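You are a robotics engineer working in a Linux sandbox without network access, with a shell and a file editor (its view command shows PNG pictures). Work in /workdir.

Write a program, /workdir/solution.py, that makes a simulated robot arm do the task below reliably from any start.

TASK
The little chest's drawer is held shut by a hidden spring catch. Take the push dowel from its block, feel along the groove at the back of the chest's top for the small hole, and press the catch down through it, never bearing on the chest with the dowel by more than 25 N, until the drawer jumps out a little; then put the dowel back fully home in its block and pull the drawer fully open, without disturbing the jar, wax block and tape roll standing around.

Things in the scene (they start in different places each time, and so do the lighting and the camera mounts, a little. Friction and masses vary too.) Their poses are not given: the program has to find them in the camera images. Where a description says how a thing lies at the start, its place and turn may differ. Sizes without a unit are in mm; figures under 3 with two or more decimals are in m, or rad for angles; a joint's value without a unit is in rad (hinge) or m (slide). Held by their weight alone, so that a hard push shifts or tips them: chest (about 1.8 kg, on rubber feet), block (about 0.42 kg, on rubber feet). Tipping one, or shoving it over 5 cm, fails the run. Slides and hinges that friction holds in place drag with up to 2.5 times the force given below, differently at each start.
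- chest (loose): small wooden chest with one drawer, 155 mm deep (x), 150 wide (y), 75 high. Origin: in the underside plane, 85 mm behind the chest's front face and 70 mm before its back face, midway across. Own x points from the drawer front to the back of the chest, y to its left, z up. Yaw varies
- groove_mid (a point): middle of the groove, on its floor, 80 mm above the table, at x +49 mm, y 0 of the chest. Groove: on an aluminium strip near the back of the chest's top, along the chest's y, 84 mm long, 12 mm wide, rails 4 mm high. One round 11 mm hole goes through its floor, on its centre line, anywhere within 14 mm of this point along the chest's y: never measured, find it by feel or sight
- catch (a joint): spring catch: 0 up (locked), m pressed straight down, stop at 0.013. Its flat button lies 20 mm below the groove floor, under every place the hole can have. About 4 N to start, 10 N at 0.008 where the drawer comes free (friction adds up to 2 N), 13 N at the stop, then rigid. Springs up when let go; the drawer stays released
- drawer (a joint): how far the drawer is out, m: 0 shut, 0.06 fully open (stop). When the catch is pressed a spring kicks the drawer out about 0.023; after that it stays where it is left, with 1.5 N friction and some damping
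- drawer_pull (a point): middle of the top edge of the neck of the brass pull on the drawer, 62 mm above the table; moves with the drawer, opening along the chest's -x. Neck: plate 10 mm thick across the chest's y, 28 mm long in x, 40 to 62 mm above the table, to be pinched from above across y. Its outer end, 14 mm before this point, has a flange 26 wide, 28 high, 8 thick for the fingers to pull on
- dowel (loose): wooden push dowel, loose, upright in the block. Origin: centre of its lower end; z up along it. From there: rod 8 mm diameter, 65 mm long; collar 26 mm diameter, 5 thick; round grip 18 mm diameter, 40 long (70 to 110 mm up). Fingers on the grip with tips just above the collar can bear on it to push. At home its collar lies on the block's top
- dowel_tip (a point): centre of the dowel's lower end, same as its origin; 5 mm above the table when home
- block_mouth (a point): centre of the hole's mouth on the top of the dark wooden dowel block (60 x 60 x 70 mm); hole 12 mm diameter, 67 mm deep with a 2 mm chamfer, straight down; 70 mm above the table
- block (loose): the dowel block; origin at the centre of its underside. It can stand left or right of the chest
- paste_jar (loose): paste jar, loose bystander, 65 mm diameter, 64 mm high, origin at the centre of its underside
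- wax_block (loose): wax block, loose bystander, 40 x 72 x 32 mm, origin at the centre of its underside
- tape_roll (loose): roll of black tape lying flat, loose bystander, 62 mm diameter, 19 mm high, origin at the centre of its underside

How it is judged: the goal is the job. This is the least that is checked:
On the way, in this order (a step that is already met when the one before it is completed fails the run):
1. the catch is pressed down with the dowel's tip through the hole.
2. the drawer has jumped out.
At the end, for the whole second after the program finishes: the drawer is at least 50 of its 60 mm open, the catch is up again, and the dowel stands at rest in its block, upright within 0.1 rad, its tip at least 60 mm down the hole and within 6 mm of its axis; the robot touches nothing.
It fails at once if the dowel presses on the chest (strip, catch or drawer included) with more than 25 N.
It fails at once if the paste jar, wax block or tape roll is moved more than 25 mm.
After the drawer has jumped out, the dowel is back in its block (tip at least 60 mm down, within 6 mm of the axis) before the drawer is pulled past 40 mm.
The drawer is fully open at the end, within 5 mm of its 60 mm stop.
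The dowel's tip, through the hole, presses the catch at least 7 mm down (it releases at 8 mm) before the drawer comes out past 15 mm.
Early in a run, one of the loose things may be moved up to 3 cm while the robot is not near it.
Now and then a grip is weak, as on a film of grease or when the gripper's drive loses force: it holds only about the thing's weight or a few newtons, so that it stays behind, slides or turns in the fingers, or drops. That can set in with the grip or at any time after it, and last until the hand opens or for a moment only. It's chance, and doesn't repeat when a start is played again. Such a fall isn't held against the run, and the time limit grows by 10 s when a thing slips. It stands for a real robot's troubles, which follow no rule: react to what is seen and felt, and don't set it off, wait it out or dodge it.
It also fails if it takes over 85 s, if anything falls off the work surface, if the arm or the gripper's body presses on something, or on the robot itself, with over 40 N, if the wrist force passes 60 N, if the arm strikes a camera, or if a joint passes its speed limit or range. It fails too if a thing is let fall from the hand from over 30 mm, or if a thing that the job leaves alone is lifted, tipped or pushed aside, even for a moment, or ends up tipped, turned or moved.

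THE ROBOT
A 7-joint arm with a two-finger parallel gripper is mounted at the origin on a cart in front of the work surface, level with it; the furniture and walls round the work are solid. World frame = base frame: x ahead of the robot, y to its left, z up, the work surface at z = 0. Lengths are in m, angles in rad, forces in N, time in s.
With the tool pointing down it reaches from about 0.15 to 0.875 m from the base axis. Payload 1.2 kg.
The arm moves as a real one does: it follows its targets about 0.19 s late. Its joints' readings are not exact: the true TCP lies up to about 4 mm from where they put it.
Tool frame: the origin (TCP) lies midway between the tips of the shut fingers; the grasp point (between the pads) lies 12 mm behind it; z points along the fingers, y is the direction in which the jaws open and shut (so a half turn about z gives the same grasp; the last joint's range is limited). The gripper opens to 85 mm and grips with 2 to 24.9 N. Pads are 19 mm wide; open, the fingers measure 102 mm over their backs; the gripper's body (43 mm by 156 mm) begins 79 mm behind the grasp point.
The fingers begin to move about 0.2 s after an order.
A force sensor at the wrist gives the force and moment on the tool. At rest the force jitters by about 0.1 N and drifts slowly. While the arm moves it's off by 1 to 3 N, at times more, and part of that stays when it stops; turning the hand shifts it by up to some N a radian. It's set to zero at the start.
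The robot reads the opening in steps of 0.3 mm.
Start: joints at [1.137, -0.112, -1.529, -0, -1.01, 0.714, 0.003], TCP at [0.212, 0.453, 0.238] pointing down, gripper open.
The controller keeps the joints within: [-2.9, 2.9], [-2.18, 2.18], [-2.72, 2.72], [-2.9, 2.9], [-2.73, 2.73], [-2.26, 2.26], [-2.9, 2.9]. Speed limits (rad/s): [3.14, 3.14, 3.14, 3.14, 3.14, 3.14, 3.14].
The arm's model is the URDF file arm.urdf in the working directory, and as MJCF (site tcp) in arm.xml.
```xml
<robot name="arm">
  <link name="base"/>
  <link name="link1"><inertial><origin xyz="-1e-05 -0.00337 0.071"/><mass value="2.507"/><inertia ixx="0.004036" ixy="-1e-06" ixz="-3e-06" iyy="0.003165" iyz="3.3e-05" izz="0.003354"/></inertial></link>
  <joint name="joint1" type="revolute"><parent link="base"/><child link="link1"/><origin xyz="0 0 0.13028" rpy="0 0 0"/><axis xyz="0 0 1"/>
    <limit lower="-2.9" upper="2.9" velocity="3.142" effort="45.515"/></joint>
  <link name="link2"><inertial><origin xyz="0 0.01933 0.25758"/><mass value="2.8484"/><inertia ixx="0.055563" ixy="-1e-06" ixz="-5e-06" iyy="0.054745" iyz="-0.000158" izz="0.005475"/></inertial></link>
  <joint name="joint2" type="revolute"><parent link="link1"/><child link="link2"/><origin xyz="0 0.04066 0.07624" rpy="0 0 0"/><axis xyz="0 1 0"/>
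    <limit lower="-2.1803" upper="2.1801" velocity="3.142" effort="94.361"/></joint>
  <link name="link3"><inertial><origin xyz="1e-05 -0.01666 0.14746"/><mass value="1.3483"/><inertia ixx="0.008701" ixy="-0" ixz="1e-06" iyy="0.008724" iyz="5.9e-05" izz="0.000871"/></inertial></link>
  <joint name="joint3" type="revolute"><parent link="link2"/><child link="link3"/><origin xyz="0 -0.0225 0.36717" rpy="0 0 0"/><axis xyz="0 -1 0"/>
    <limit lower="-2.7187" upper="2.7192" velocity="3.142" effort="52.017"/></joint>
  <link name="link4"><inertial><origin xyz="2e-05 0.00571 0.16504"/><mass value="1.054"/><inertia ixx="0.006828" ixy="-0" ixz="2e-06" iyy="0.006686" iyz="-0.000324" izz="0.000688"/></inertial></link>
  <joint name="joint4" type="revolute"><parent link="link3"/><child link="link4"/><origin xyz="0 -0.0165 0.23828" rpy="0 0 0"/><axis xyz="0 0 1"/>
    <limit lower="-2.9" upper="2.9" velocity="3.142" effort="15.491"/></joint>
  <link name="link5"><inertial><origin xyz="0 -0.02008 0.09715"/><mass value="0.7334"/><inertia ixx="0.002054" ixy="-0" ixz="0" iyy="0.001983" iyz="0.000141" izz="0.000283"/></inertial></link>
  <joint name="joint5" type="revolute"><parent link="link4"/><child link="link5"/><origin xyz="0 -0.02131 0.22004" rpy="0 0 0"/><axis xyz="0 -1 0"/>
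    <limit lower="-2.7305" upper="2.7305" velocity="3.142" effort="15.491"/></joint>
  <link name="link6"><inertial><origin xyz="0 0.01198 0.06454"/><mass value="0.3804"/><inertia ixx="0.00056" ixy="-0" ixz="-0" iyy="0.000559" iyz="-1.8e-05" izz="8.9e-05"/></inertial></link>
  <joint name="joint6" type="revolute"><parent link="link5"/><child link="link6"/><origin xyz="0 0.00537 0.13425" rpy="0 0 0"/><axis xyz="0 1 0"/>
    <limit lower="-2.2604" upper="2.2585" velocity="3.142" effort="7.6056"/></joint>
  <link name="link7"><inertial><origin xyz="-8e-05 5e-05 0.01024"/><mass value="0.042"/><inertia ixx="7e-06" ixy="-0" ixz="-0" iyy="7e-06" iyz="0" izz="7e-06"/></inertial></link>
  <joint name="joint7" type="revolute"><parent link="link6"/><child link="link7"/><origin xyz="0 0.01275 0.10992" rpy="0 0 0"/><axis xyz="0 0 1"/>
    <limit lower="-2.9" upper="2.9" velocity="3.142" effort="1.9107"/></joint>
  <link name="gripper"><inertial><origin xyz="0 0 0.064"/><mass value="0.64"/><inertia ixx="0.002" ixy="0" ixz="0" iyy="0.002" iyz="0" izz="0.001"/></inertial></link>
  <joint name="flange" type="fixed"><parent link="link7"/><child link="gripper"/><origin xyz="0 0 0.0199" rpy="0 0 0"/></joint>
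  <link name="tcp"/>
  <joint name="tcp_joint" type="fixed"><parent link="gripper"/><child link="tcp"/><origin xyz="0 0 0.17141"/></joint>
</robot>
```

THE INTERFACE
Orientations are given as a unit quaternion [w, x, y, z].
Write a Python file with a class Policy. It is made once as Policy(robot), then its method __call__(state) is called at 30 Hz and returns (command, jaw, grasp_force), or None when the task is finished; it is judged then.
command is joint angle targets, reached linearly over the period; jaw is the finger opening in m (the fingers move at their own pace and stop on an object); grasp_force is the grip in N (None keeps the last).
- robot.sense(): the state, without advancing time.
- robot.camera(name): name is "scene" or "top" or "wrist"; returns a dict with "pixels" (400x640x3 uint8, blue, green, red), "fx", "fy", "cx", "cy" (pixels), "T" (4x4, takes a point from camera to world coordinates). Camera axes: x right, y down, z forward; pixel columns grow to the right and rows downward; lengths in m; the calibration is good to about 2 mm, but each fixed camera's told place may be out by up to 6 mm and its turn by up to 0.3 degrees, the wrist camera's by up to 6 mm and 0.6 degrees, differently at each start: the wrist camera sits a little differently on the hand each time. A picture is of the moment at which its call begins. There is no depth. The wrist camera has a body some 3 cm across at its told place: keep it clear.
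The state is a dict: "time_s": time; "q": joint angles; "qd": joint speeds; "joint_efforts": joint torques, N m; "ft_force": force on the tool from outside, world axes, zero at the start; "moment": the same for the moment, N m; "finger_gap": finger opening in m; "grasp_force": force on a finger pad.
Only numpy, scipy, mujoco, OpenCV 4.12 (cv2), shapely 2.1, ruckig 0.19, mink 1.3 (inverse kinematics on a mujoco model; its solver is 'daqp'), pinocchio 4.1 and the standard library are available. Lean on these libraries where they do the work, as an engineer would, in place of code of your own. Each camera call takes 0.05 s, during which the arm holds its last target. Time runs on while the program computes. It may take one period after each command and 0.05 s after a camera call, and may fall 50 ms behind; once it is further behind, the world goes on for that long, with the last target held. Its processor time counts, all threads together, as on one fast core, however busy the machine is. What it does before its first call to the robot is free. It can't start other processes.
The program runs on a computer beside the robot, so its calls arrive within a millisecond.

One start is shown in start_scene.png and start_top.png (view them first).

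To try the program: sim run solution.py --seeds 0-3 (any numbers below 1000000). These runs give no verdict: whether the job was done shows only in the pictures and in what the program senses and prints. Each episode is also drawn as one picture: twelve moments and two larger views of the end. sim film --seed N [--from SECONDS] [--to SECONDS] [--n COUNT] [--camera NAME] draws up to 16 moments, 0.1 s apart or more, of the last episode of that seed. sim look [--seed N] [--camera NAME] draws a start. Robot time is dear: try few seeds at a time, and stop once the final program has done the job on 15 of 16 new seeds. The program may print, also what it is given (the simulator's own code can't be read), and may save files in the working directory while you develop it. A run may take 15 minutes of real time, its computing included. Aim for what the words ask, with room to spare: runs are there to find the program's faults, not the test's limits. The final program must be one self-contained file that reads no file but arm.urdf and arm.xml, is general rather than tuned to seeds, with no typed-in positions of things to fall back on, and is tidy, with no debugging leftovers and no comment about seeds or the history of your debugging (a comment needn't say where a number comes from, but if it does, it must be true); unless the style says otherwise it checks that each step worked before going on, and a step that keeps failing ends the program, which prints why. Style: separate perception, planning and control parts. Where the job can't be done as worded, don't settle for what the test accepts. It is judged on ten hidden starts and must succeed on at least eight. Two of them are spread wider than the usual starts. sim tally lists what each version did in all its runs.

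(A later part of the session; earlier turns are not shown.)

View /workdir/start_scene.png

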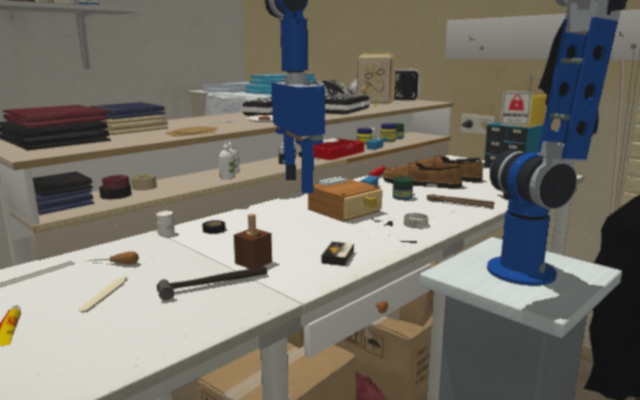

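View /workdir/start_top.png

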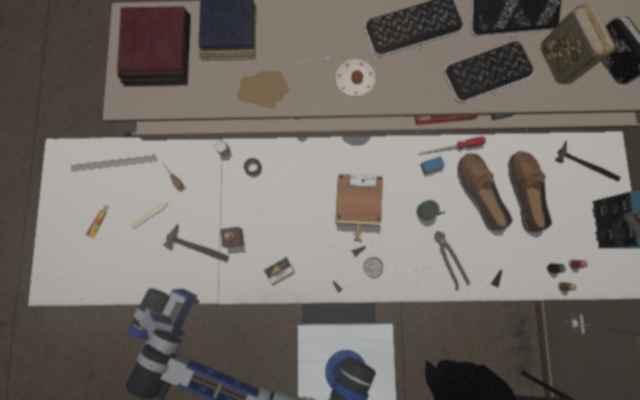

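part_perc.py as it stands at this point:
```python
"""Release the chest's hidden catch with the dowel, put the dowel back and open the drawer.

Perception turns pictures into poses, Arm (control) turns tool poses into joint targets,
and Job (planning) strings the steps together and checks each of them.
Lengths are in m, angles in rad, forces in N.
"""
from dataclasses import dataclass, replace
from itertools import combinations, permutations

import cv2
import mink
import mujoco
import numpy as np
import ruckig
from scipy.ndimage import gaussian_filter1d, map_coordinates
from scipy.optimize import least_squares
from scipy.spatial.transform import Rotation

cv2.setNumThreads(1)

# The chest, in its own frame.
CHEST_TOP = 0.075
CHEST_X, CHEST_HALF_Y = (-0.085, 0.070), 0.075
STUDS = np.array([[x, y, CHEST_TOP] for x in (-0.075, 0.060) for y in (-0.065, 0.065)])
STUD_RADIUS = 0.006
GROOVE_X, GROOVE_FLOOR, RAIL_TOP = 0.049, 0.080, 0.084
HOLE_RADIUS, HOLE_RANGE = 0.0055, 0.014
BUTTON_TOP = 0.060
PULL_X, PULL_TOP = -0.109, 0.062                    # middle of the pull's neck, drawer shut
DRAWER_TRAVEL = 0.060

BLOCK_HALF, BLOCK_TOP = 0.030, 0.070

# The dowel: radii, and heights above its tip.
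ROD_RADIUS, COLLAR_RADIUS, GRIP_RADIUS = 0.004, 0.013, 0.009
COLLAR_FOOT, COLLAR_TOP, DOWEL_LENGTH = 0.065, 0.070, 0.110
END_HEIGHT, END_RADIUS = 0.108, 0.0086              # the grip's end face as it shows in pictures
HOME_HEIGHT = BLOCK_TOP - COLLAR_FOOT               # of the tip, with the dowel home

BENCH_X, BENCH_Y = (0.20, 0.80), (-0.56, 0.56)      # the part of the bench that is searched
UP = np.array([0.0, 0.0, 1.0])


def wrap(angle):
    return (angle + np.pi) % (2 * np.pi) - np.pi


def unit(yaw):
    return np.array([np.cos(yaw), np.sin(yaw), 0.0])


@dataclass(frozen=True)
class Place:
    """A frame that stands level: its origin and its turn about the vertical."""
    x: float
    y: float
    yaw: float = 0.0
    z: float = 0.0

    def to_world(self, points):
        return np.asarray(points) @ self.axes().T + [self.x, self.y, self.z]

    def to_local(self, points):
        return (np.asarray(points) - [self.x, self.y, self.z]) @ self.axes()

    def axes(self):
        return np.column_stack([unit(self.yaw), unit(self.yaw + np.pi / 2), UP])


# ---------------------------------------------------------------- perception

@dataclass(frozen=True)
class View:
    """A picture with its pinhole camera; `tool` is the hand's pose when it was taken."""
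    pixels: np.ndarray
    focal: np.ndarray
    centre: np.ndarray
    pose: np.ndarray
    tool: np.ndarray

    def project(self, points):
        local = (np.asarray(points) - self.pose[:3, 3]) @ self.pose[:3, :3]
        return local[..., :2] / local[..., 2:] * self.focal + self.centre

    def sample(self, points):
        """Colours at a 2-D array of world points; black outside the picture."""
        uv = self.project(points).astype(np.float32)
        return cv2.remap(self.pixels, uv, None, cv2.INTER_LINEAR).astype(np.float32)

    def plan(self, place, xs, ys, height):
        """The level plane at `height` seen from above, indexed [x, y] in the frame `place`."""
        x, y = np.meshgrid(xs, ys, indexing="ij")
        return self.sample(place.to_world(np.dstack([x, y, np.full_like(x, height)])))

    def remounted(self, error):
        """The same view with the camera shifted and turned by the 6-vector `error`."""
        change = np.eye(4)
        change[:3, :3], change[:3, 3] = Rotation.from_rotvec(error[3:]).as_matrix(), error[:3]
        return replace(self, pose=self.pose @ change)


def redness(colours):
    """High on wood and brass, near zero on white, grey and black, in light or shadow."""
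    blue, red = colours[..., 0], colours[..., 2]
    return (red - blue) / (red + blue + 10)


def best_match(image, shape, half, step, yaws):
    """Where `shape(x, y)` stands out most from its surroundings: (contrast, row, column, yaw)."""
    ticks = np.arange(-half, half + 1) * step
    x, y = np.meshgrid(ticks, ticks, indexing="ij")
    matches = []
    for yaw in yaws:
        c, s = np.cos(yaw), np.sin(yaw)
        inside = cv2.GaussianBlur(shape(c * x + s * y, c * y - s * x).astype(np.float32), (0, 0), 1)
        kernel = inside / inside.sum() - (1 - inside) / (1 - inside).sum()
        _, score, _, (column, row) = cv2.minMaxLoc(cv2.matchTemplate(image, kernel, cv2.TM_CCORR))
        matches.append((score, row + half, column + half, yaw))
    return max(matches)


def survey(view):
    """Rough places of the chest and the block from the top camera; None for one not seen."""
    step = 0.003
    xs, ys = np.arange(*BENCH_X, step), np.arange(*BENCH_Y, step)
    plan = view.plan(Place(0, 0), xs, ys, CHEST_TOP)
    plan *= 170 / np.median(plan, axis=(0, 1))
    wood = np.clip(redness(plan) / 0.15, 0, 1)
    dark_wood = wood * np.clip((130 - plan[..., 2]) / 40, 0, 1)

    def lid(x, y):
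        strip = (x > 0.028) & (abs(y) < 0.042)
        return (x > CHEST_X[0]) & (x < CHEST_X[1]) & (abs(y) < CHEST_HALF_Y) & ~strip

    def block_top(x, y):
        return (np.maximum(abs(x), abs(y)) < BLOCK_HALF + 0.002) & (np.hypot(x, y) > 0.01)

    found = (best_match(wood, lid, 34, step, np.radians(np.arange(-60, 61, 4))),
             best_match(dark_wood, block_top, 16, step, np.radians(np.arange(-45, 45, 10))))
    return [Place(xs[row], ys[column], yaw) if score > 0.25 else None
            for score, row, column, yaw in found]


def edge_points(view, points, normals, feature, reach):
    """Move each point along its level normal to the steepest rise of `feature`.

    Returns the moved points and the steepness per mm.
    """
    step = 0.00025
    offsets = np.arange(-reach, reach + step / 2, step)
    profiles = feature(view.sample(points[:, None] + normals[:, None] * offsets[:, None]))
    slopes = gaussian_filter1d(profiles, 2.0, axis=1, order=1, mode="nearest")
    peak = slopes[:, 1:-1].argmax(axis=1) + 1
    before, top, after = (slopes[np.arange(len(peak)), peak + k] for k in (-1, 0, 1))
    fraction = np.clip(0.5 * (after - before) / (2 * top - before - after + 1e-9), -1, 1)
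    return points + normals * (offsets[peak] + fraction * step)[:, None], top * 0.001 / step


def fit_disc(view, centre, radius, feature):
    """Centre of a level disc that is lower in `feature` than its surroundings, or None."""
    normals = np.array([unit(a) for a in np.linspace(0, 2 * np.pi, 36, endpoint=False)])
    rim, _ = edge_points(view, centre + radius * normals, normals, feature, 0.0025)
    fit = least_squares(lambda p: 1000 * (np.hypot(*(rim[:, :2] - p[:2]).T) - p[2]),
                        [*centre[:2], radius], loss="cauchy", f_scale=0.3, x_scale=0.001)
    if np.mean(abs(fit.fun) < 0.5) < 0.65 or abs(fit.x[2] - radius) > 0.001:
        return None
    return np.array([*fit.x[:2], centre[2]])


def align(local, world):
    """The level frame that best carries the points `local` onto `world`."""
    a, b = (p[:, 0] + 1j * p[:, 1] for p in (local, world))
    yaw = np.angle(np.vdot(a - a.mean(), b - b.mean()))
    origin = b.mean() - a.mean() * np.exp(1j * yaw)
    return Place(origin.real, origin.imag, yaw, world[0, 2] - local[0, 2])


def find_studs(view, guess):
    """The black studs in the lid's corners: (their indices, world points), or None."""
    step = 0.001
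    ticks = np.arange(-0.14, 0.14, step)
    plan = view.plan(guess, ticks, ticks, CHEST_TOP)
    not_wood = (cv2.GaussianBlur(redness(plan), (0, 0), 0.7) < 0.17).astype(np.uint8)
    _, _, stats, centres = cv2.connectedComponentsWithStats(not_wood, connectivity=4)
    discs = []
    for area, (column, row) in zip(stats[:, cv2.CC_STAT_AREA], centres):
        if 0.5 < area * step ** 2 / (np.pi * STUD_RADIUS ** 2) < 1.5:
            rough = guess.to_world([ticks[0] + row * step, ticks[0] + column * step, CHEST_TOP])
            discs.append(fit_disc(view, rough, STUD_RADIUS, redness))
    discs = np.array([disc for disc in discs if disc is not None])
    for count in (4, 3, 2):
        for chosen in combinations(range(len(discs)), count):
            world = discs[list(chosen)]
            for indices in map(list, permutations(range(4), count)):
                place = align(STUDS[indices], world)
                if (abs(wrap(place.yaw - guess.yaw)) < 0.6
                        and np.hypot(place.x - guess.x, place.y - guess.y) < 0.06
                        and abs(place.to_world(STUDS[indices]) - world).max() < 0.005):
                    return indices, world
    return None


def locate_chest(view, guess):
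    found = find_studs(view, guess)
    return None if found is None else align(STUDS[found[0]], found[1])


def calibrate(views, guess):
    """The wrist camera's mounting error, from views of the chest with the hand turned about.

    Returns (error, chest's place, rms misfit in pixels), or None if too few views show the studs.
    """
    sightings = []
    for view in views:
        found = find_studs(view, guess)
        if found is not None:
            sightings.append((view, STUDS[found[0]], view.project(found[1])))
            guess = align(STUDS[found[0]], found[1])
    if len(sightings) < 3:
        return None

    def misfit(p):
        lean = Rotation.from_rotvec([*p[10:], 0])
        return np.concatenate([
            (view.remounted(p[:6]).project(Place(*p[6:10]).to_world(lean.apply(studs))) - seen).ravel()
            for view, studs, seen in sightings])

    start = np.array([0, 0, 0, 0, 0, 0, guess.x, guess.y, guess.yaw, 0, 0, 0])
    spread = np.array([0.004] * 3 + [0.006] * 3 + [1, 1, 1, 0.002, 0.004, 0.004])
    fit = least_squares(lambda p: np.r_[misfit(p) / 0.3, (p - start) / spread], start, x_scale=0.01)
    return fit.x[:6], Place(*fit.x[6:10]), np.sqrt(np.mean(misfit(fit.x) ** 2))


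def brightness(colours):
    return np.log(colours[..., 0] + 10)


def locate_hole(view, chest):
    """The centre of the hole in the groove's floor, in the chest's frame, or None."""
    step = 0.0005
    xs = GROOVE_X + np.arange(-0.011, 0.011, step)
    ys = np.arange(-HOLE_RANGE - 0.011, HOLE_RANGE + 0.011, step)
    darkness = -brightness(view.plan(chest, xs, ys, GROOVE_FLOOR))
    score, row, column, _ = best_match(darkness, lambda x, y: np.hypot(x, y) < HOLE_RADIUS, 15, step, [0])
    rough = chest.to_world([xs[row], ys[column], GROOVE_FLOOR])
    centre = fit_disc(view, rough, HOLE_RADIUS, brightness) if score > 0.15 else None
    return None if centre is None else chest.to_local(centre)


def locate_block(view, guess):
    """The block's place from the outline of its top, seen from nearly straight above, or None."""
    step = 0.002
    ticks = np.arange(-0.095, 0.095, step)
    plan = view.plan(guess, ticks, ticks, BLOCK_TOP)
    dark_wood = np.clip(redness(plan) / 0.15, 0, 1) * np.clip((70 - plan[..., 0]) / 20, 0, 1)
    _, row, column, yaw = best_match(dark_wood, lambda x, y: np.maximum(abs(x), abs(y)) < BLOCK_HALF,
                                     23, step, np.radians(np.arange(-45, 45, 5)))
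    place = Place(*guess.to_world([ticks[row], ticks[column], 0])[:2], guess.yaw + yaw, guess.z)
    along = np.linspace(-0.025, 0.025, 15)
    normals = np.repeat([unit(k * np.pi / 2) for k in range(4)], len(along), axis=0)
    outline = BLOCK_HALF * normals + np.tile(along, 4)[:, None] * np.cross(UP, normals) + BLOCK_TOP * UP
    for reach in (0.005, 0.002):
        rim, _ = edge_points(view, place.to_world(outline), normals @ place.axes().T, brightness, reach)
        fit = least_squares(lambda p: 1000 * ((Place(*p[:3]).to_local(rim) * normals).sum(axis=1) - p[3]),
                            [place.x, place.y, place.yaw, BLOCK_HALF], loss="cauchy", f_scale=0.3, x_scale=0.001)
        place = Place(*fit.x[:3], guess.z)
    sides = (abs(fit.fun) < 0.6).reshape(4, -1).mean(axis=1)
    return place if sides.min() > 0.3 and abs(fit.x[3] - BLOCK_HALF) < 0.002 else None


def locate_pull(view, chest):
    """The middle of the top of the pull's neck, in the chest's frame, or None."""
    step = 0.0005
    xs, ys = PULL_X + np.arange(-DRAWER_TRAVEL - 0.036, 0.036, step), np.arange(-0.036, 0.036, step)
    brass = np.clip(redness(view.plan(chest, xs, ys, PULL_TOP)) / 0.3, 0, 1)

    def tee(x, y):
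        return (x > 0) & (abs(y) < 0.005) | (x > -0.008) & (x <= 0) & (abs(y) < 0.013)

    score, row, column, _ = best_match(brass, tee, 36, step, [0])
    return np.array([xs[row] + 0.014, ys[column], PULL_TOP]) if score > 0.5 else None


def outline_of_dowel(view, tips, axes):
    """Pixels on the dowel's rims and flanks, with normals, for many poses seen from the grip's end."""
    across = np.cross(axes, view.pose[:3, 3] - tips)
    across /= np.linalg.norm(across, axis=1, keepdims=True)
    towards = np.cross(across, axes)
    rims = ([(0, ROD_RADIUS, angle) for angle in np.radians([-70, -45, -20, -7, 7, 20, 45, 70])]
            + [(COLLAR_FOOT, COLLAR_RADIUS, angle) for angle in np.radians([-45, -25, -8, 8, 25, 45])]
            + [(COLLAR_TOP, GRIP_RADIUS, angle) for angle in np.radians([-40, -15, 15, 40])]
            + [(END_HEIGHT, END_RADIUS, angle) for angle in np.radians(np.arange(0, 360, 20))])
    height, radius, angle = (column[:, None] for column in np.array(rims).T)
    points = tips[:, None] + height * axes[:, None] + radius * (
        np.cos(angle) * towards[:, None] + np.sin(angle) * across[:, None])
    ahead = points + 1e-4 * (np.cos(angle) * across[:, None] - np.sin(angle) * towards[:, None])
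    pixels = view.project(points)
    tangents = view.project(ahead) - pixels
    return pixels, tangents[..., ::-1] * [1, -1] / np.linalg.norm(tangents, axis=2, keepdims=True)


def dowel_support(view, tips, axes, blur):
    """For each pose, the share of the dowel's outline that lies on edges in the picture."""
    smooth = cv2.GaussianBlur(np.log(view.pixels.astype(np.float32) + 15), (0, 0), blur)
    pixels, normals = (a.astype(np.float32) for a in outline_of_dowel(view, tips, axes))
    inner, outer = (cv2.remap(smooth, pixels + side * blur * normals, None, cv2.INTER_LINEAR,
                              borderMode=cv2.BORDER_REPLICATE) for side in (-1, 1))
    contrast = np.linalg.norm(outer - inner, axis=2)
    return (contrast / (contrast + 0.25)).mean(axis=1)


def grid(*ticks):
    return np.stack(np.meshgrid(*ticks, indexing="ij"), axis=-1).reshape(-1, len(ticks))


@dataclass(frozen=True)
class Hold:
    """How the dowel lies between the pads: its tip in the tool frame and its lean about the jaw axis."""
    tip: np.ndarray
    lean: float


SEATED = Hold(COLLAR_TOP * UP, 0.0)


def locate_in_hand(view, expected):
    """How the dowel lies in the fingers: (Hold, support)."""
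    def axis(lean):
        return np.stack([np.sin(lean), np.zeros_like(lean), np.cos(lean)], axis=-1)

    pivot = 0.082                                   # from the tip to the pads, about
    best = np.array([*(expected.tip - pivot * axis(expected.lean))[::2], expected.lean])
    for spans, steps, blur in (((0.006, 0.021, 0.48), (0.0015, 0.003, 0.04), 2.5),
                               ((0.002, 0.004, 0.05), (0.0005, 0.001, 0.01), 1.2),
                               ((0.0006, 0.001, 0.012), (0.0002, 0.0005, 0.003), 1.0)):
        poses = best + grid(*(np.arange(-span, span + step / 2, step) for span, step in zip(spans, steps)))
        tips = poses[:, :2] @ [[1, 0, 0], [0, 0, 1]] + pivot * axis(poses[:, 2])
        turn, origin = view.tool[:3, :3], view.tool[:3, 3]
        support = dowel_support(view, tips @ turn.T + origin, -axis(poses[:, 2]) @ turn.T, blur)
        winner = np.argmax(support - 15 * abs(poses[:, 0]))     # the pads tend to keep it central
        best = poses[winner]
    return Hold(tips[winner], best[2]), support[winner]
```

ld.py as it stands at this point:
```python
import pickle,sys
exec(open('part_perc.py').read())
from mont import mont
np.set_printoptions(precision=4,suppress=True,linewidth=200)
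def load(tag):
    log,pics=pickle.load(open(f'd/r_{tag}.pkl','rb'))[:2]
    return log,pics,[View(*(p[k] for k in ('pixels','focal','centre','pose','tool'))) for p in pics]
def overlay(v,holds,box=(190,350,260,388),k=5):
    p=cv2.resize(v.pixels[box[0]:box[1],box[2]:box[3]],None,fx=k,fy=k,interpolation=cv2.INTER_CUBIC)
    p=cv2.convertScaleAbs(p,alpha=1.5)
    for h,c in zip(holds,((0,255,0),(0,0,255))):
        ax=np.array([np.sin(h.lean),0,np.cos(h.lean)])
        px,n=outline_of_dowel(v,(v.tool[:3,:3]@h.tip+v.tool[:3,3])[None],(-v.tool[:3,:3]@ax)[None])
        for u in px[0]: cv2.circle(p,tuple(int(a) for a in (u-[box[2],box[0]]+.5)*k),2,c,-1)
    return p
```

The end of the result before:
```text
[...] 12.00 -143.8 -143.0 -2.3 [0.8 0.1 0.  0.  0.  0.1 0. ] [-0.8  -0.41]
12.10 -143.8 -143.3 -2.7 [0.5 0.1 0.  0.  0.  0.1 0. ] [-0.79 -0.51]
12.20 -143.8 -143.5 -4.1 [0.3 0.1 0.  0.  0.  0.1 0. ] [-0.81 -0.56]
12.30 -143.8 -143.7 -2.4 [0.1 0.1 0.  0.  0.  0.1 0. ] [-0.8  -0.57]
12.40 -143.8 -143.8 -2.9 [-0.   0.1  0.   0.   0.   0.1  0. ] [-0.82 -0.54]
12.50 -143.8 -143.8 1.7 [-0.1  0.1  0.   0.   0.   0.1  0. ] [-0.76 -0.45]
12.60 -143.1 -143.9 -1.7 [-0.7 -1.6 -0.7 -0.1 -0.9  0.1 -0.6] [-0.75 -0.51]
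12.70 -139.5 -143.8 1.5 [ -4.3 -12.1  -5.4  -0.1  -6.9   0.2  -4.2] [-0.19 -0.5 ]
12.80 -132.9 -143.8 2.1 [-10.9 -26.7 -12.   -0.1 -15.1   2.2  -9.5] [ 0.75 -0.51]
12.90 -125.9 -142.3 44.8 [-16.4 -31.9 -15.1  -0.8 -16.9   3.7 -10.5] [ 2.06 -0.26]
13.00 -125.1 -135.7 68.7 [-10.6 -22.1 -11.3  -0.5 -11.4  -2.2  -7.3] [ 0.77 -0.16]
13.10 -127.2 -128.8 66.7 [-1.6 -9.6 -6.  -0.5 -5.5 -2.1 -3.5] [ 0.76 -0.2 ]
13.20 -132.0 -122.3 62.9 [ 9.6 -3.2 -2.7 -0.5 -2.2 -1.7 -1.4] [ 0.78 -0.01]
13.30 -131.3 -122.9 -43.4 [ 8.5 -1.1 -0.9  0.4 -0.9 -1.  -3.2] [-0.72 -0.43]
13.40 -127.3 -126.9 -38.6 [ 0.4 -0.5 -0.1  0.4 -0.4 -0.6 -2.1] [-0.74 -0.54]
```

```bash
cd /workdir; cat part_perc.py part_ctrl.py part_job.py - > probe3.py <<'E'
import pickle
np.set_printoptions(precision=1,suppress=True,linewidth=250)
def run(s):
    a=s.arm
    yield from s.find_things(); yield from s.calibrate_camera()
    h=a.goal[3]
    yield from a.move(s.chest.to_world([.049,0,.2]),h); yield from a.wait(1)
    for mode in ('see','see_slow','int2','int3'):
        for d in ([.02,.009,-.02],[-.02,-.003,.02],[.02,-.006,-.02],[-.02,0,.02]):
            tgt=a.goal[:3]+d
            yield from a.move(tgt,**(dict(speed=.05,acceleration=.1) if mode=='see_slow' else dict(speed=.1,acceleration=.5)))
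            e=[];c=[]
            for k in range(48):
                yield
                if mode[0]=='i' and k>9:
                    a.goal[:2]+=np.clip(int(mode[3])*(tgt-a.position)[:2],-.006,.006)*PERIOD
                if k%4==3: e.append((a.position-tgt)[1]*1e3)
                if k%12==11 and mode=='see':
                    p=locate_chest(s.picture('wrist'),s.chest); c.append((p.y-s.chest.y)*1e3)
            print(mode,d,np.array(e),(a.position-tgt)*1e3,np.array(c))
Job.run=run
E
sim run probe3.py --seeds 3
```

```text
seed 3: ran (46.92 s, 0.07 s of it while the program computed)
  peaks (forces smoothed over 0.04 s; joint_speed as a share of its limit): {'wrist_N': 1.94, 'joint_speed': 0.57}
  printed:
    see [0.02, 0.009, -0.02] [ 0.3  4.1  2.3  0.2 -1.2 -2.3 -2.6 -2.6 -2.6 -2.5 -2.5 -2.5] [ 0.1 -2.5  0.1] [0.5 0.4 0.4 0.4]
    see [-0.02, -0.003, 0.02] [-0.4 -0.4 -0.4 -0.3 -0.1  0.   0.1  0.1  0.1  0.1  0.1  0.1] [ 0.7  0.1 -0. ] [0.2 0.2 0.2 0.2]
    see [0.02, -0.006, -0.02] [ 1.9 -2.2 -3.5 -1.1  0.3  1.5  2.7  2.5  2.5  2.5  2.5  2.5] [-0.1  2.5  0. ] [0.1 0.2 0.2 0.2]
    see [-0.02, 0, 0.02] [ 0.7  0.1 -0.1 -0.2 -0.1 -0.1 -0.1 -0.1 -0.1 -0.1 -0.1 -0.1] [ 0.7 -0.1 -0. ] [0.1 0.1 0.1 0.1]
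    see_slow [0.02, 0.009, -0.02] [ 3.5  3.1  1.3 -0.2 -1.5 -2.6 -2.9 -2.8 -2.8 -2.8 -2.8 -2.8] [ 0.1 -2.8  0. ] []
    see_slow [-0.02, -0.003, 0.02] [ 0.7  0.7  0.7  0.7  0.6  0.3  0.1 -0.  -0.1 -0.1 -0.1 -0.1] [-0.  -0.1 -0. ] []
    see_slow [0.02, -0.006, -0.02] [-2.6 -3.9 -2.  -0.3  1.1  2.3  3.3  3.1  3.1  3.1  3.1  3.1] [-0.1  3.1  0. ] []
    see_slow [-0.02, 0, 0.02] [-0.9 -0.9 -0.9 -0.9 -0.6 -0.2 -0.   0.1  0.1  0.1  0.1  0.1] [-0.1  0.1 -0. ] []
    int2 [0.02, 0.009, -0.02] [ 1.1  4.   2.1  0.4 -1.1 -2.4 -2.9 -1.6  0.1  1.5  2.7  3.7] [-0.   3.7  0.1] []
    int2 [-0.02, -0.003, 0.02] [-3.7 -2.5 -0.7  0.8  2.1  3.   1.9  0.1 -1.5 -2.8 -3.9 -4.8] [-0.4 -4.8 -0. ] []
    int2 [0.02, -0.006, -0.02] [ 0.1 -3.8 -2.  -0.5  0.8  1.9  2.7  2.2  0.5 -1.1 -2.4 -3.5] [ 0.3 -3.5  0.3] []
    int2 [-0.02, 0, 0.02] [ 2.8  4.2  2.6  1.1 -0.2 -1.3 -2.2 -2.8 -3.1 -1.9  0.8  3.3] [-0.6  3.3 -0. ] []
    int3 [0.02, 0.009, -0.02] [-1.6  1.9  3.1  1.5  0.2 -0.9 -1.8 -2.4 -2.8 -2.7 -0.2  2.2] [0.3 2.2 0.2] []
    int3 [-0.02, -0.003, 0.02] [-0.7 -2.5 -3.9 -2.9 -0.7  1.2  2.9  4.3  5.   1.9 -0.9 -3.6] [-0.1 -3.6  0.6] []
    int3 [0.02, -0.006, -0.02] [ 0.9 -2.7 -2.5 -1.   0.4  1.4  2.3  2.8  2.4  0.  -2.  -3.9] [ 0.5 -3.9  0.3] []
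    int3 [-0.02, 0, 0.02] [ 2.3  4.1  3.1  1.5 -0.2 -1.7 -2.9 -3.8 -3.8 -0.7  2.1  4.8] [-0.9  4.8 -0. ] []
seed 3 drawn, picture: /workdir/pics/film_16_3.png
1 run
```

```bash
cd /workdir; cat part_perc.py part_ctrl.py part_job.py part_dev.py - > probe4.py <<'E'
def run(s):
    a=s.arm
    yield from s.find_things(); yield from s.calibrate_camera(); yield from s.take_dowel()
    s.hold=SEATED; h=s.work_heading([s.chest.x,s.chest.y])
    k=int(s.chest.x*1e4)%3 if 0 else (0 if s.chest.y>0.05 else 1 if s.chest.y>0 else 2)
    if k==0: p=np.array([(s.chest.x+s.block.x)/2,(s.chest.y+s.block.y)/2-.03,0.002])
    if k==1: p=s.chest.to_world([-0.01,0,0.077])
    if k==2: p=s.chest.to_world(np.median(s.hole_sightings,0))-UP*0.006
    yield from a.move([*p[:2],.18],h); yield from a.wait(1); yield from a.move(p+UP*.07,speed=.04 if k==2 else .1); yield from a.wait(.5)
    yield from a.set_jaw(0.08); yield from a.wait(.3)
    for z in (.3,):
        yield from s.look_from(np.r_[p[:2],z],h)
    yield from a.wait(1); s.picture('wrist'); s.picture('scene')
    yield from s.look_from(np.r_[p[:2],.2]-.0665*unit(h),h)
Job.run=run
E
sim run probe4.py --seeds 1,3,5 | grep -v -e ' cal ' -e ' hole '
```

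```text
seed 1: ran (23.41 s, 0.09 s of it while the program computed)
  peaks (forces smoothed over 0.04 s; joint_speed as a share of its limit): {'wrist_N': 6.81, 'joint_speed': 0.57}
  printed:
    8.4 #5 block P(0.5821 -0.3038 yaw -0.0739 z 0.0005)
    11.5 #5 seated True [0.0001 0.     0.0002] [ 0.0274 -0.0005  2.3173]
    tag 330700
    weak ticks 0
seed 3: ran (22.48 s, 0.07 s of it while the program computed)
  peaks (forces smoothed over 0.04 s; joint_speed as a share of its limit): {'wrist_N': 7.15, 'joint_speed': 0.57}
  printed:
    8.2 #5 block P(0.4595 -0.2454 yaw -0.2753 z 0.0008)
    11.4 #5 seated True [-0.     -0.     -0.0002] [0.1148 0.2625 2.1016]
    tag 332223
    weak ticks 0
seed 5: ran (24.52 s, 0.15 s of it while the program computed)
  peaks (forces smoothed over 0.04 s; joint_speed as a share of its limit): {'wrist_N': 6.94, 'joint_speed': 0.6}
  printed:
    10.0 #6 block P(0.5373 0.1674 yaw -0.3730 z -0.0002)
    13.0 #6 seated True [ 0.     -0.      0.0009] [-0.1294 -0.2061  2.1374]
    tag 307310
    weak ticks 0
seed 1 drawn, picture: /workdir/pics/film_19_1.png
seed 3 drawn, picture: /workdir/pics/film_19_3.png
seed 5 drawn, picture: /workdir/pics/film_19_5.png
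3 run
```

```bash
cd /workdir; python3 - <<'E'
from ld import *
out=[]
for tag in (330700,332223,307310):
    log,pics,V=load(tag); out+=[V[i].pixels for i in (-4,-2,-1)]
mont(out,3)
E
```

View /workdir/m.png

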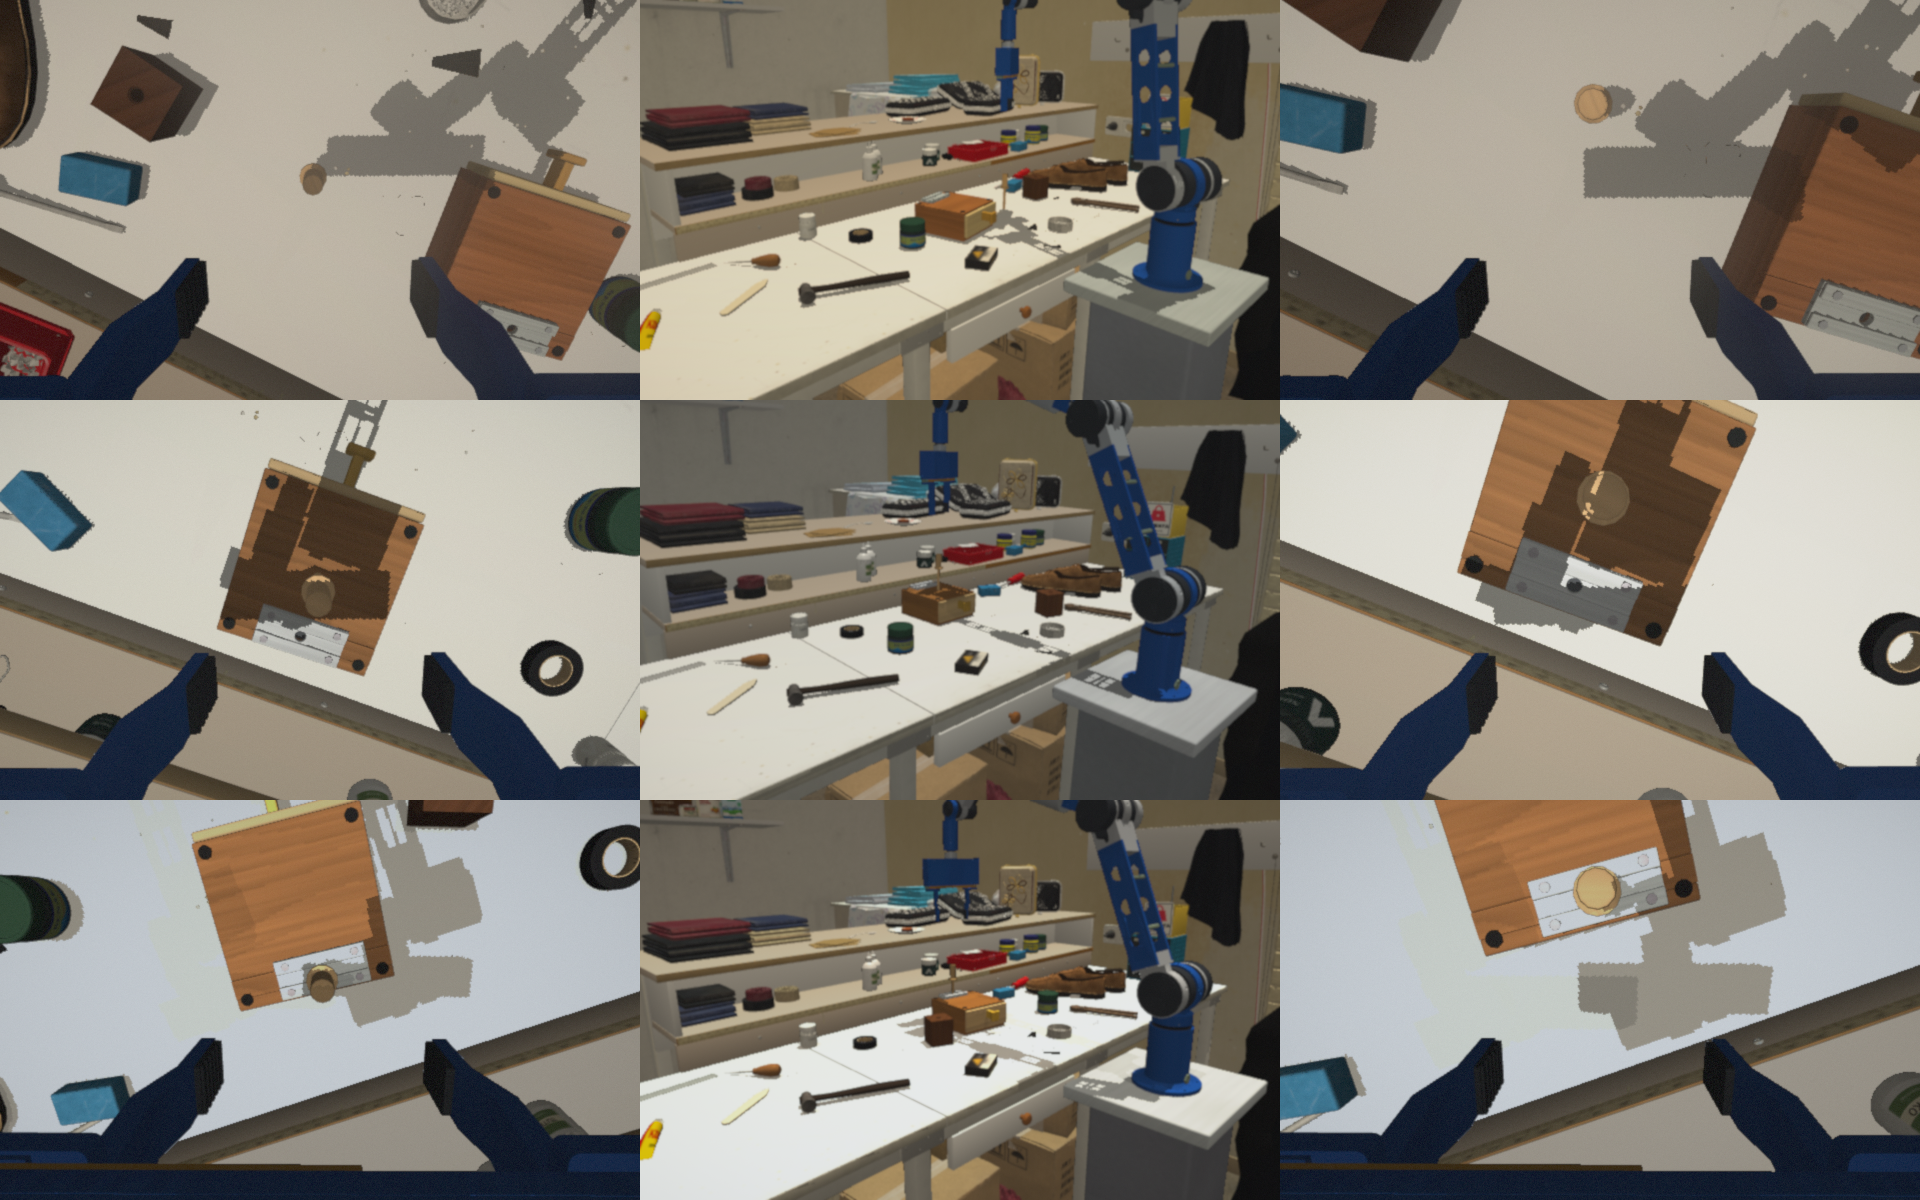

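```bash
cd /workdir; python3 - <<'E'
from ld import *
def ab(im,u,v):
    c=im[v-2:v+3,u-2:u+3].reshape(-1,3).mean(0); return '(%3d %.2f %.2f)'%(c[2],np.log(c[2]/c[1]),np.log(c[1]/c[0]))
P={330700:{-4:dict(dowel_sh=(314,182),table=(300,60),tsh=(420,155),lid=(560,260),block=(120,95),pull=(562,175)),-1:dict(dowel=(312,102),lid=(590,230),panel=(560,100)),6:dict(held=(322,330))},
332223:{-4:dict(dowel_sh=(318,200),table=(150,60),lid=(380,140),lid_sh=(350,150),panel=(290,70)),-1:dict(dowel=(328,100),lid=(430,80),lidsh=(380,120)),6:dict(held=(322,330))},
307310:{-4:dict(dowel_sh=(322,188),table=(150,260),tsh=(440,80),lid=(280,100),panel=(240,25)),-1:dict(dowel=(318,88),lid=(280,30),lidsh=(390,40)),7:dict(held=(322,320))},
330924:{10:dict(dowel=(322,245),dsh=(322,265),block=(330,195),table=(330,330),tsh=(270,280)),8:dict(held=(322,320),lid=(322,370),inner=(300,210)),9:dict(held=(322,320),shoe=(330,365))},
316972:{10:dict(dowel=(322,262),block=(360,200),table=(330,330)),8:dict(held=(322,335),lid=(322,370),inner=(300,220))}}
for tag,d in P.items():
    log,pics,V=load(tag)
    for i,dd in d.items(): print(tag,i,' '.join(k+ab(V[i].pixels,*p) for k,p in dd.items()))
E
```

```text
330700 -4 dowel_sh(116 0.18 0.26) table(186 0.04 0.09) tsh(115 0.05 0.08) lid(116 0.42 0.42) block( 72 0.37 0.28) pull(147 0.27 0.48)
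330700 -1 dowel(175 0.22 0.33) lid(127 0.44 0.45) panel( 82 0.13 0.28)
330700 6 held(118 0.23 0.38)
332223 -4 dowel_sh( 96 0.19 0.31) table(207 0.01 0.06) lid( 71 0.32 0.39) lid_sh( 68 0.32 0.40) panel(177 0.16 0.32)
332223 -1 dowel(109 0.19 0.31) lid(163 0.35 0.45) lidsh( 76 0.32 0.40)
332223 6 held(105 0.19 0.30)
307310 -4 dowel_sh(106 0.20 0.35) table(192 -0.03 -0.03) tsh(143 0.03 0.08) lid(155 0.39 0.50) panel(187 0.04 0.34)
307310 -1 dowel(194 0.13 0.37) lid(157 0.39 0.50) lidsh( 96 0.37 0.45)
307310 7 held(120 0.21 0.34)
330924 10 dowel(161 0.24 0.30) dsh( 81 0.22 0.28) block( 67 0.39 0.36) table(171 0.01 0.04) tsh( 94 -0.00 0.05)
330924 8 held( 84 0.22 0.28) lid(118 0.36 0.41) inner( 84 0.19 0.54)
330924 9 held( 89 0.22 0.28) shoe(101 0.29 0.36)
316972 10 dowel(132 0.23 0.36) block( 65 0.44 0.36) table(159 0.02 0.06)
316972 8 held( 75 0.21 0.34) lid(115 0.37 0.47) inner( 94 0.15 0.31)
```

```bash
cd /workdir; python3 - <<'E'
s=open('part_perc.py').read()
s=s[:s.index("def outline_of_dowel")]
s=s.replace("from scipy.ndimage import gaussian_filter1d, map_coordinates","from scipy.ndimage import gaussian_filter1d")
s=s.replace("import least_squares","import least_squares, minimize")
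s=s.replace("END_HEIGHT, END_RADIUS = 0.108, 0.0086              # the grip's end face as it shows in pictures\n","GRIP_MIDDLE = (COLLAR_TOP + DOWEL_LENGTH) / 2\n")
s=s.replace("""# ---------------------------------------------------------------- perception
""",'''@dataclass(frozen=True)
class Dowel:
    """The dowel's pose in the world: its tip, and the unit vector from there to its grip."""
    tip: np.ndarray
    axis: np.ndarray

    @property
    def grip(self):
        return self.tip + GRIP_MIDDLE * self.axis

    @classmethod
    def about_grip(cls, grip, direction):
        axis = direction / np.linalg.norm(direction)
        return cls(grip - GRIP_MIDDLE * axis, axis)


@dataclass(frozen=True)
class Hold:
    """How the dowel lies between the pads: its tip in the tool frame and its lean about the jaw axis."""
    tip: np.ndarray
    lean: float

    @classmethod
    def between(cls, tool, dowel):
        tip, pointing = (dowel.tip - tool[:3, 3]) @ tool[:3, :3], -dowel.axis @ tool[:3, :3]
        return cls(tip * [1, 0, 1], np.arctan2(pointing[0], pointing[2]))

    @property
    def pointing(self):
        return np.array([np.sin(self.lean), 0.0, np.cos(self.lean)])

    def dowel(self, tool):
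        return Dowel(tool[:3, :3] @ self.tip + tool[:3, 3], -tool[:3, :3] @ self.pointing)

    def slipped(self, slide, shift, turn):
        """The hold after a slide along the dowel, a shift across it and a turn about its grip."""
        grip = self.tip + (slide - GRIP_MIDDLE) * self.pointing + shift * np.cross([0, 1, 0], self.pointing)
        turned = replace(self, lean=self.lean + turn)
        return replace(turned, tip=grip + GRIP_MIDDLE * turned.pointing)


SEATED = Hold(COLLAR_TOP * UP, 0.0)                 # upright, with the fingertips on the collar


# ---------------------------------------------------------------- perception
''')
s+='''class DowelImage:
    """One view's evidence of the dowel's pale wood, against which poses are scored."""

    PARTS = np.array([(0, COLLAR_FOOT, ROD_RADIUS), (COLLAR_FOOT, COLLAR_TOP, COLLAR_RADIUS),
                      (COLLAR_TOP, DOWEL_LENGTH - 0.002, GRIP_RADIUS)])
    ANGLES = np.linspace(0, 2 * np.pi, 16, endpoint=False)[:, None]
    MARGIN = 4

    def __init__(self, view):
        self.view = view
        blue, green, red = cv2.split(np.log(cv2.GaussianBlur(view.pixels.astype(np.float32), (0, 0), 0.7) + 1))
        self.pale_wood = np.clip(np.minimum.reduce(
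            [(red - green - 0.08) / 0.05, (0.31 - red + green) / 0.05, (green - blue - 0.15) / 0.08]), 0, 1)

    def outlines(self, dowel):
        """The picture's outline of rod, collar and grip."""
        first = np.cross(dowel.axis, np.eye(3)[np.argmin(abs(dowel.axis))])
        first /= np.linalg.norm(first)
        circle = np.cos(self.ANGLES) * first + np.sin(self.ANGLES) * np.cross(dowel.axis, first)
        rims = dowel.tip + self.PARTS[:, :2, None, None] * dowel.axis + self.PARTS[:, 2, None, None, None] * circle
        return self.view.project(rims.reshape(3, -1, 3))

    def contrast(self, dowel):
        """From -1 to 1: how much more pale wood there is inside the pose's silhouette than round it."""
        outlines = self.outlines(dowel)
        low = np.maximum(outlines.min(axis=(0, 1)).astype(int) - self.MARGIN - 1, 0)
        high = np.maximum(outlines.max(axis=(0, 1)).astype(int) + self.MARGIN + 2, 0)
        patch = self.pale_wood[low[1]:high[1], low[0]:high[0]]
        if patch.size == 0:
            return 0.0
        inside = np.zeros(patch.shape, np.uint8)
        for outline in outlines:
            cv2.fillConvexPoly(inside, cv2.convexHull(np.int32((outline - low) * 16)), 255, cv2.LINE_AA, 4)
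        inside = cv2.erode(inside, cv2.getStructuringElement(cv2.MORPH_CROSS, (3, 3)))
        around = cv2.dilate(inside, cv2.getStructuringElement(cv2.MORPH_ELLIPSE, (2 * self.MARGIN + 1,) * 2)) - inside
        return np.vdot(patch, inside) / (inside.sum() + 1) - np.vdot(patch, around) / (around.sum() + 1)


def climb(score, start, steps):
    """A local maximum of `score` near `start`: (parameters, score)."""
    simplex = np.vstack([np.zeros(len(steps)), np.eye(len(steps))])
    fit = minimize(lambda p: -score(start + p * steps), simplex[0], method="Nelder-Mead",
                   options={"initial_simplex": simplex, "xatol": 0.05, "fatol": 0.002, "maxfev": 50 * len(steps)})
    return start + fit.x * steps, -fit.fun


def locate_in_hand(view, expected):
    """How the dowel lies in the fingers now: `expected`, unless the picture shows that it has slipped."""
    image = DowelImage(view)

    def score(slip):
        return image.contrast(expected.slipped(*slip).dowel(view.tool)) - (slip[1] / 0.008) ** 2

    start = max(product(np.arange(-0.012, 0.037, 0.006), [0], np.arange(-0.3, 0.31, 0.1)), key=score)
    slip, best = climb(score, np.array(start), np.array([0.003, 0.001, 0.04]))
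    DEBUG and print('   slip',slip*1000,best,score(np.zeros(3)))
    return expected.slipped(*slip) if best > max(0.4, score(np.zeros(3)) + 0.08) else expected


def locate_dowel(views):
    """The pose of the dowel wherever it stands or lies, from two views some way apart, or None."""
    images = [DowelImage(view) for view in views]
    thickness = [cv2.distanceTransform(np.uint8(image.pale_wood > 0.5), cv2.DIST_L2, 3) for image in images]

    def score(p):
        dowel = Dowel.about_grip(p[:3], p[3:])
        return np.mean([image.contrast(dowel) for image in images])

    directions = [UP] + [unit(yaw) + rise * UP for yaw in np.arange(0, 2 * np.pi, np.pi / 9) for rise in (0, 1.5)]
    heights = np.arange(0.008, 0.18, 0.004)
    first, second = views
    starts = []
    for _ in range(8):
        _, radius, _, pixel = cv2.minMaxLoc(thickness[0])
        if radius < 4:
            break
        cv2.circle(thickness[0], pixel, int(2.5 * radius), 0, -1)
        ray = first.pose[:3, :3] @ [*(pixel - first.centre) / first.focal, 1]
        points = first.pose[:3, 3] + ray * ((heights - first.pose[2, 3]) / ray[2])[:, None]
        seen = cv2.remap(thickness[1], np.float32(second.project(points)[None]), None, cv2.INTER_LINEAR)
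        if seen.max() >= 4:
            thickest = points[seen.argmax()]
            starts.append(max((np.r_[thickest + along * direction, direction]
                               for direction in directions for along in (0, 0.018)), key=score))
    steps = np.array([0.004, 0.004, 0.006, 0.15, 0.15, 0.15])
    fits = [climb(score, start, steps) for start in sorted(starts, key=score)[-2:]]
    if not fits:
        return None
    pose, best = climb(score, max(fits, key=lambda fit: fit[1])[0], steps / 2)
    DEBUG and print('   dowel',[f[1] for f in fits],best)
    return Dowel.about_grip(pose[:3], pose[3:]) if best > 0.6 else None
'''
s=s.replace("combinations, permutations","combinations, permutations, product").replace("cv2.setNumThreads(1)","cv2.setNumThreads(1)\nDEBUG=True")
open('part_perc.py','w').write(s)
s=open('ld.py').read()
s=s[:s.index('def overlay')]+'''def overlay(v,ds,box=(0,400,0,640),k=1,mask=False):
    D=DowelImage(v); src=cv2.cvtColor((D.pale_wood*255).astype('u1'),cv2.COLOR_GRAY2BGR) if mask else v.pixels
    p=cv2.resize(src[box[0]:box[1],box[2]:box[3]],None,fx=k,fy=k,interpolation=cv2.INTER_CUBIC)
    for d,c in zip(ds,((0,255,0),(0,0,255))):
        if d is None: continue
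        for o in D.outlines(d): cv2.polylines(p,[cv2.convexHull(np.int32((o-[box[2],box[0]]+.5)*k))],True,c)
    return p
'''
open('ld.py','w').write(s)
E
python3 - <<'E'
from ld import *
import time
out=[]
for tag in (330924,316972):
    log,pics,V=load(tag)
    for i in (6,7,8,9): 
        t=time.time();h=locate_in_hand(V[i],SEATED); print(tag,i,h,time.time()-t)
        out.append(overlay(V[i],[SEATED.dowel(V[i].tool),h.dowel(V[i].tool)],(170,380,260,388),3,True))
    out.append(overlay(V[10],[],(170,380,260,388),3,True))
mont(out,5)
for tag in (330700,332223,307310):
    log,pics,V=load(tag); t=time.time(); print(locate_dowel([V[-4],V[-1]]),time.time()-t,V[-4].tool[:3,3])
E
```

View /workdir/m.png

```text
   slip [ -1.6772  -0.5216 -34.5565] 0.665367106919892 0.6434721367778853
330924 6 Hold(tip=array([0.  , 0.  , 0.07]), lean=0.0) 0.03613734245300293
   slip [-0.955  -0.4645 -4.0851] 0.7250134339834656 0.7176051337597484
330924 7 Hold(tip=array([0.  , 0.  , 0.07]), lean=0.0) 0.028973102569580078
   slip [  5.5436  -0.6072 -11.1849] 0.6194833860484575 0.45972719329206146
330924 8 Hold(tip=array([-0.0016,  0.    ,  0.0755]), lean=np.float64(-0.011184919724920746)) 0.028201818466186523
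   slip [ 5.28   -0.3767 -4.0236] 0.7307344538027916 0.5670529302658349
330924 9 Hold(tip=array([-0.0007,  0.    ,  0.0753]), lean=np.float64(-0.004023643565619173)) 0.028429269790649414
   slip [  1.468   -0.1471 -17.766 ] 0.7287476530788985 0.6933010748006834
316972 6 Hold(tip=array([0.  , 0.  , 0.07]), lean=0.0) 0.027673959732055664
   slip [ 0.8674 -0.2811 -2.7653] 0.7563156610819327 0.7364948463329165
316972 7 Hold(tip=array([0.  , 0.  , 0.07]), lean=0.0) 0.02459716796875
   slip [ 0.8765 -0.3427  2.0548] 0.6690157364911534 0.6438942352447506
316972 8 Hold(tip=array([0.  , 0.  , 0.07]), lean=0.0) 0.02576589584350586
   slip [ 1.2919 -0.2172 -0.4913] 0.7767397467587607 0.7480200945545242
316972 9 Hold(tip=array([0.  , 0.  , 0.07]), lean=0.0) 0.023621082305908203
   dowel [np.float64(0.4165148396304428), np.float64(0.8876745428586652)] 0.8881098367877933
Dowel(tip=array([ 0.5698, -0.1285,  0.0002]), axis=array([-0.0269, -0.0177,  0.9995])) 0.18399453163146973 [ 0.5673 -0.1295  0.2995]
   dowel [np.float64(0.7811170379146543)] 0.7820966352320877
Dowel(tip=array([0.6709, 0.019 , 0.0832]), axis=array([0.0222, 0.0033, 0.9997])) 0.09372782707214355 [0.6722 0.0193 0.2998]
   dowel [np.float64(0.8757423261757189)] 0.8759937439341798
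Dowel(tip=array([ 0.657 , -0.0007,  0.0584]), axis=array([-0.0224, -0.002 ,  0.9997])) 0.08640408515930176 [ 0.6547 -0.0009  0.2996]
```

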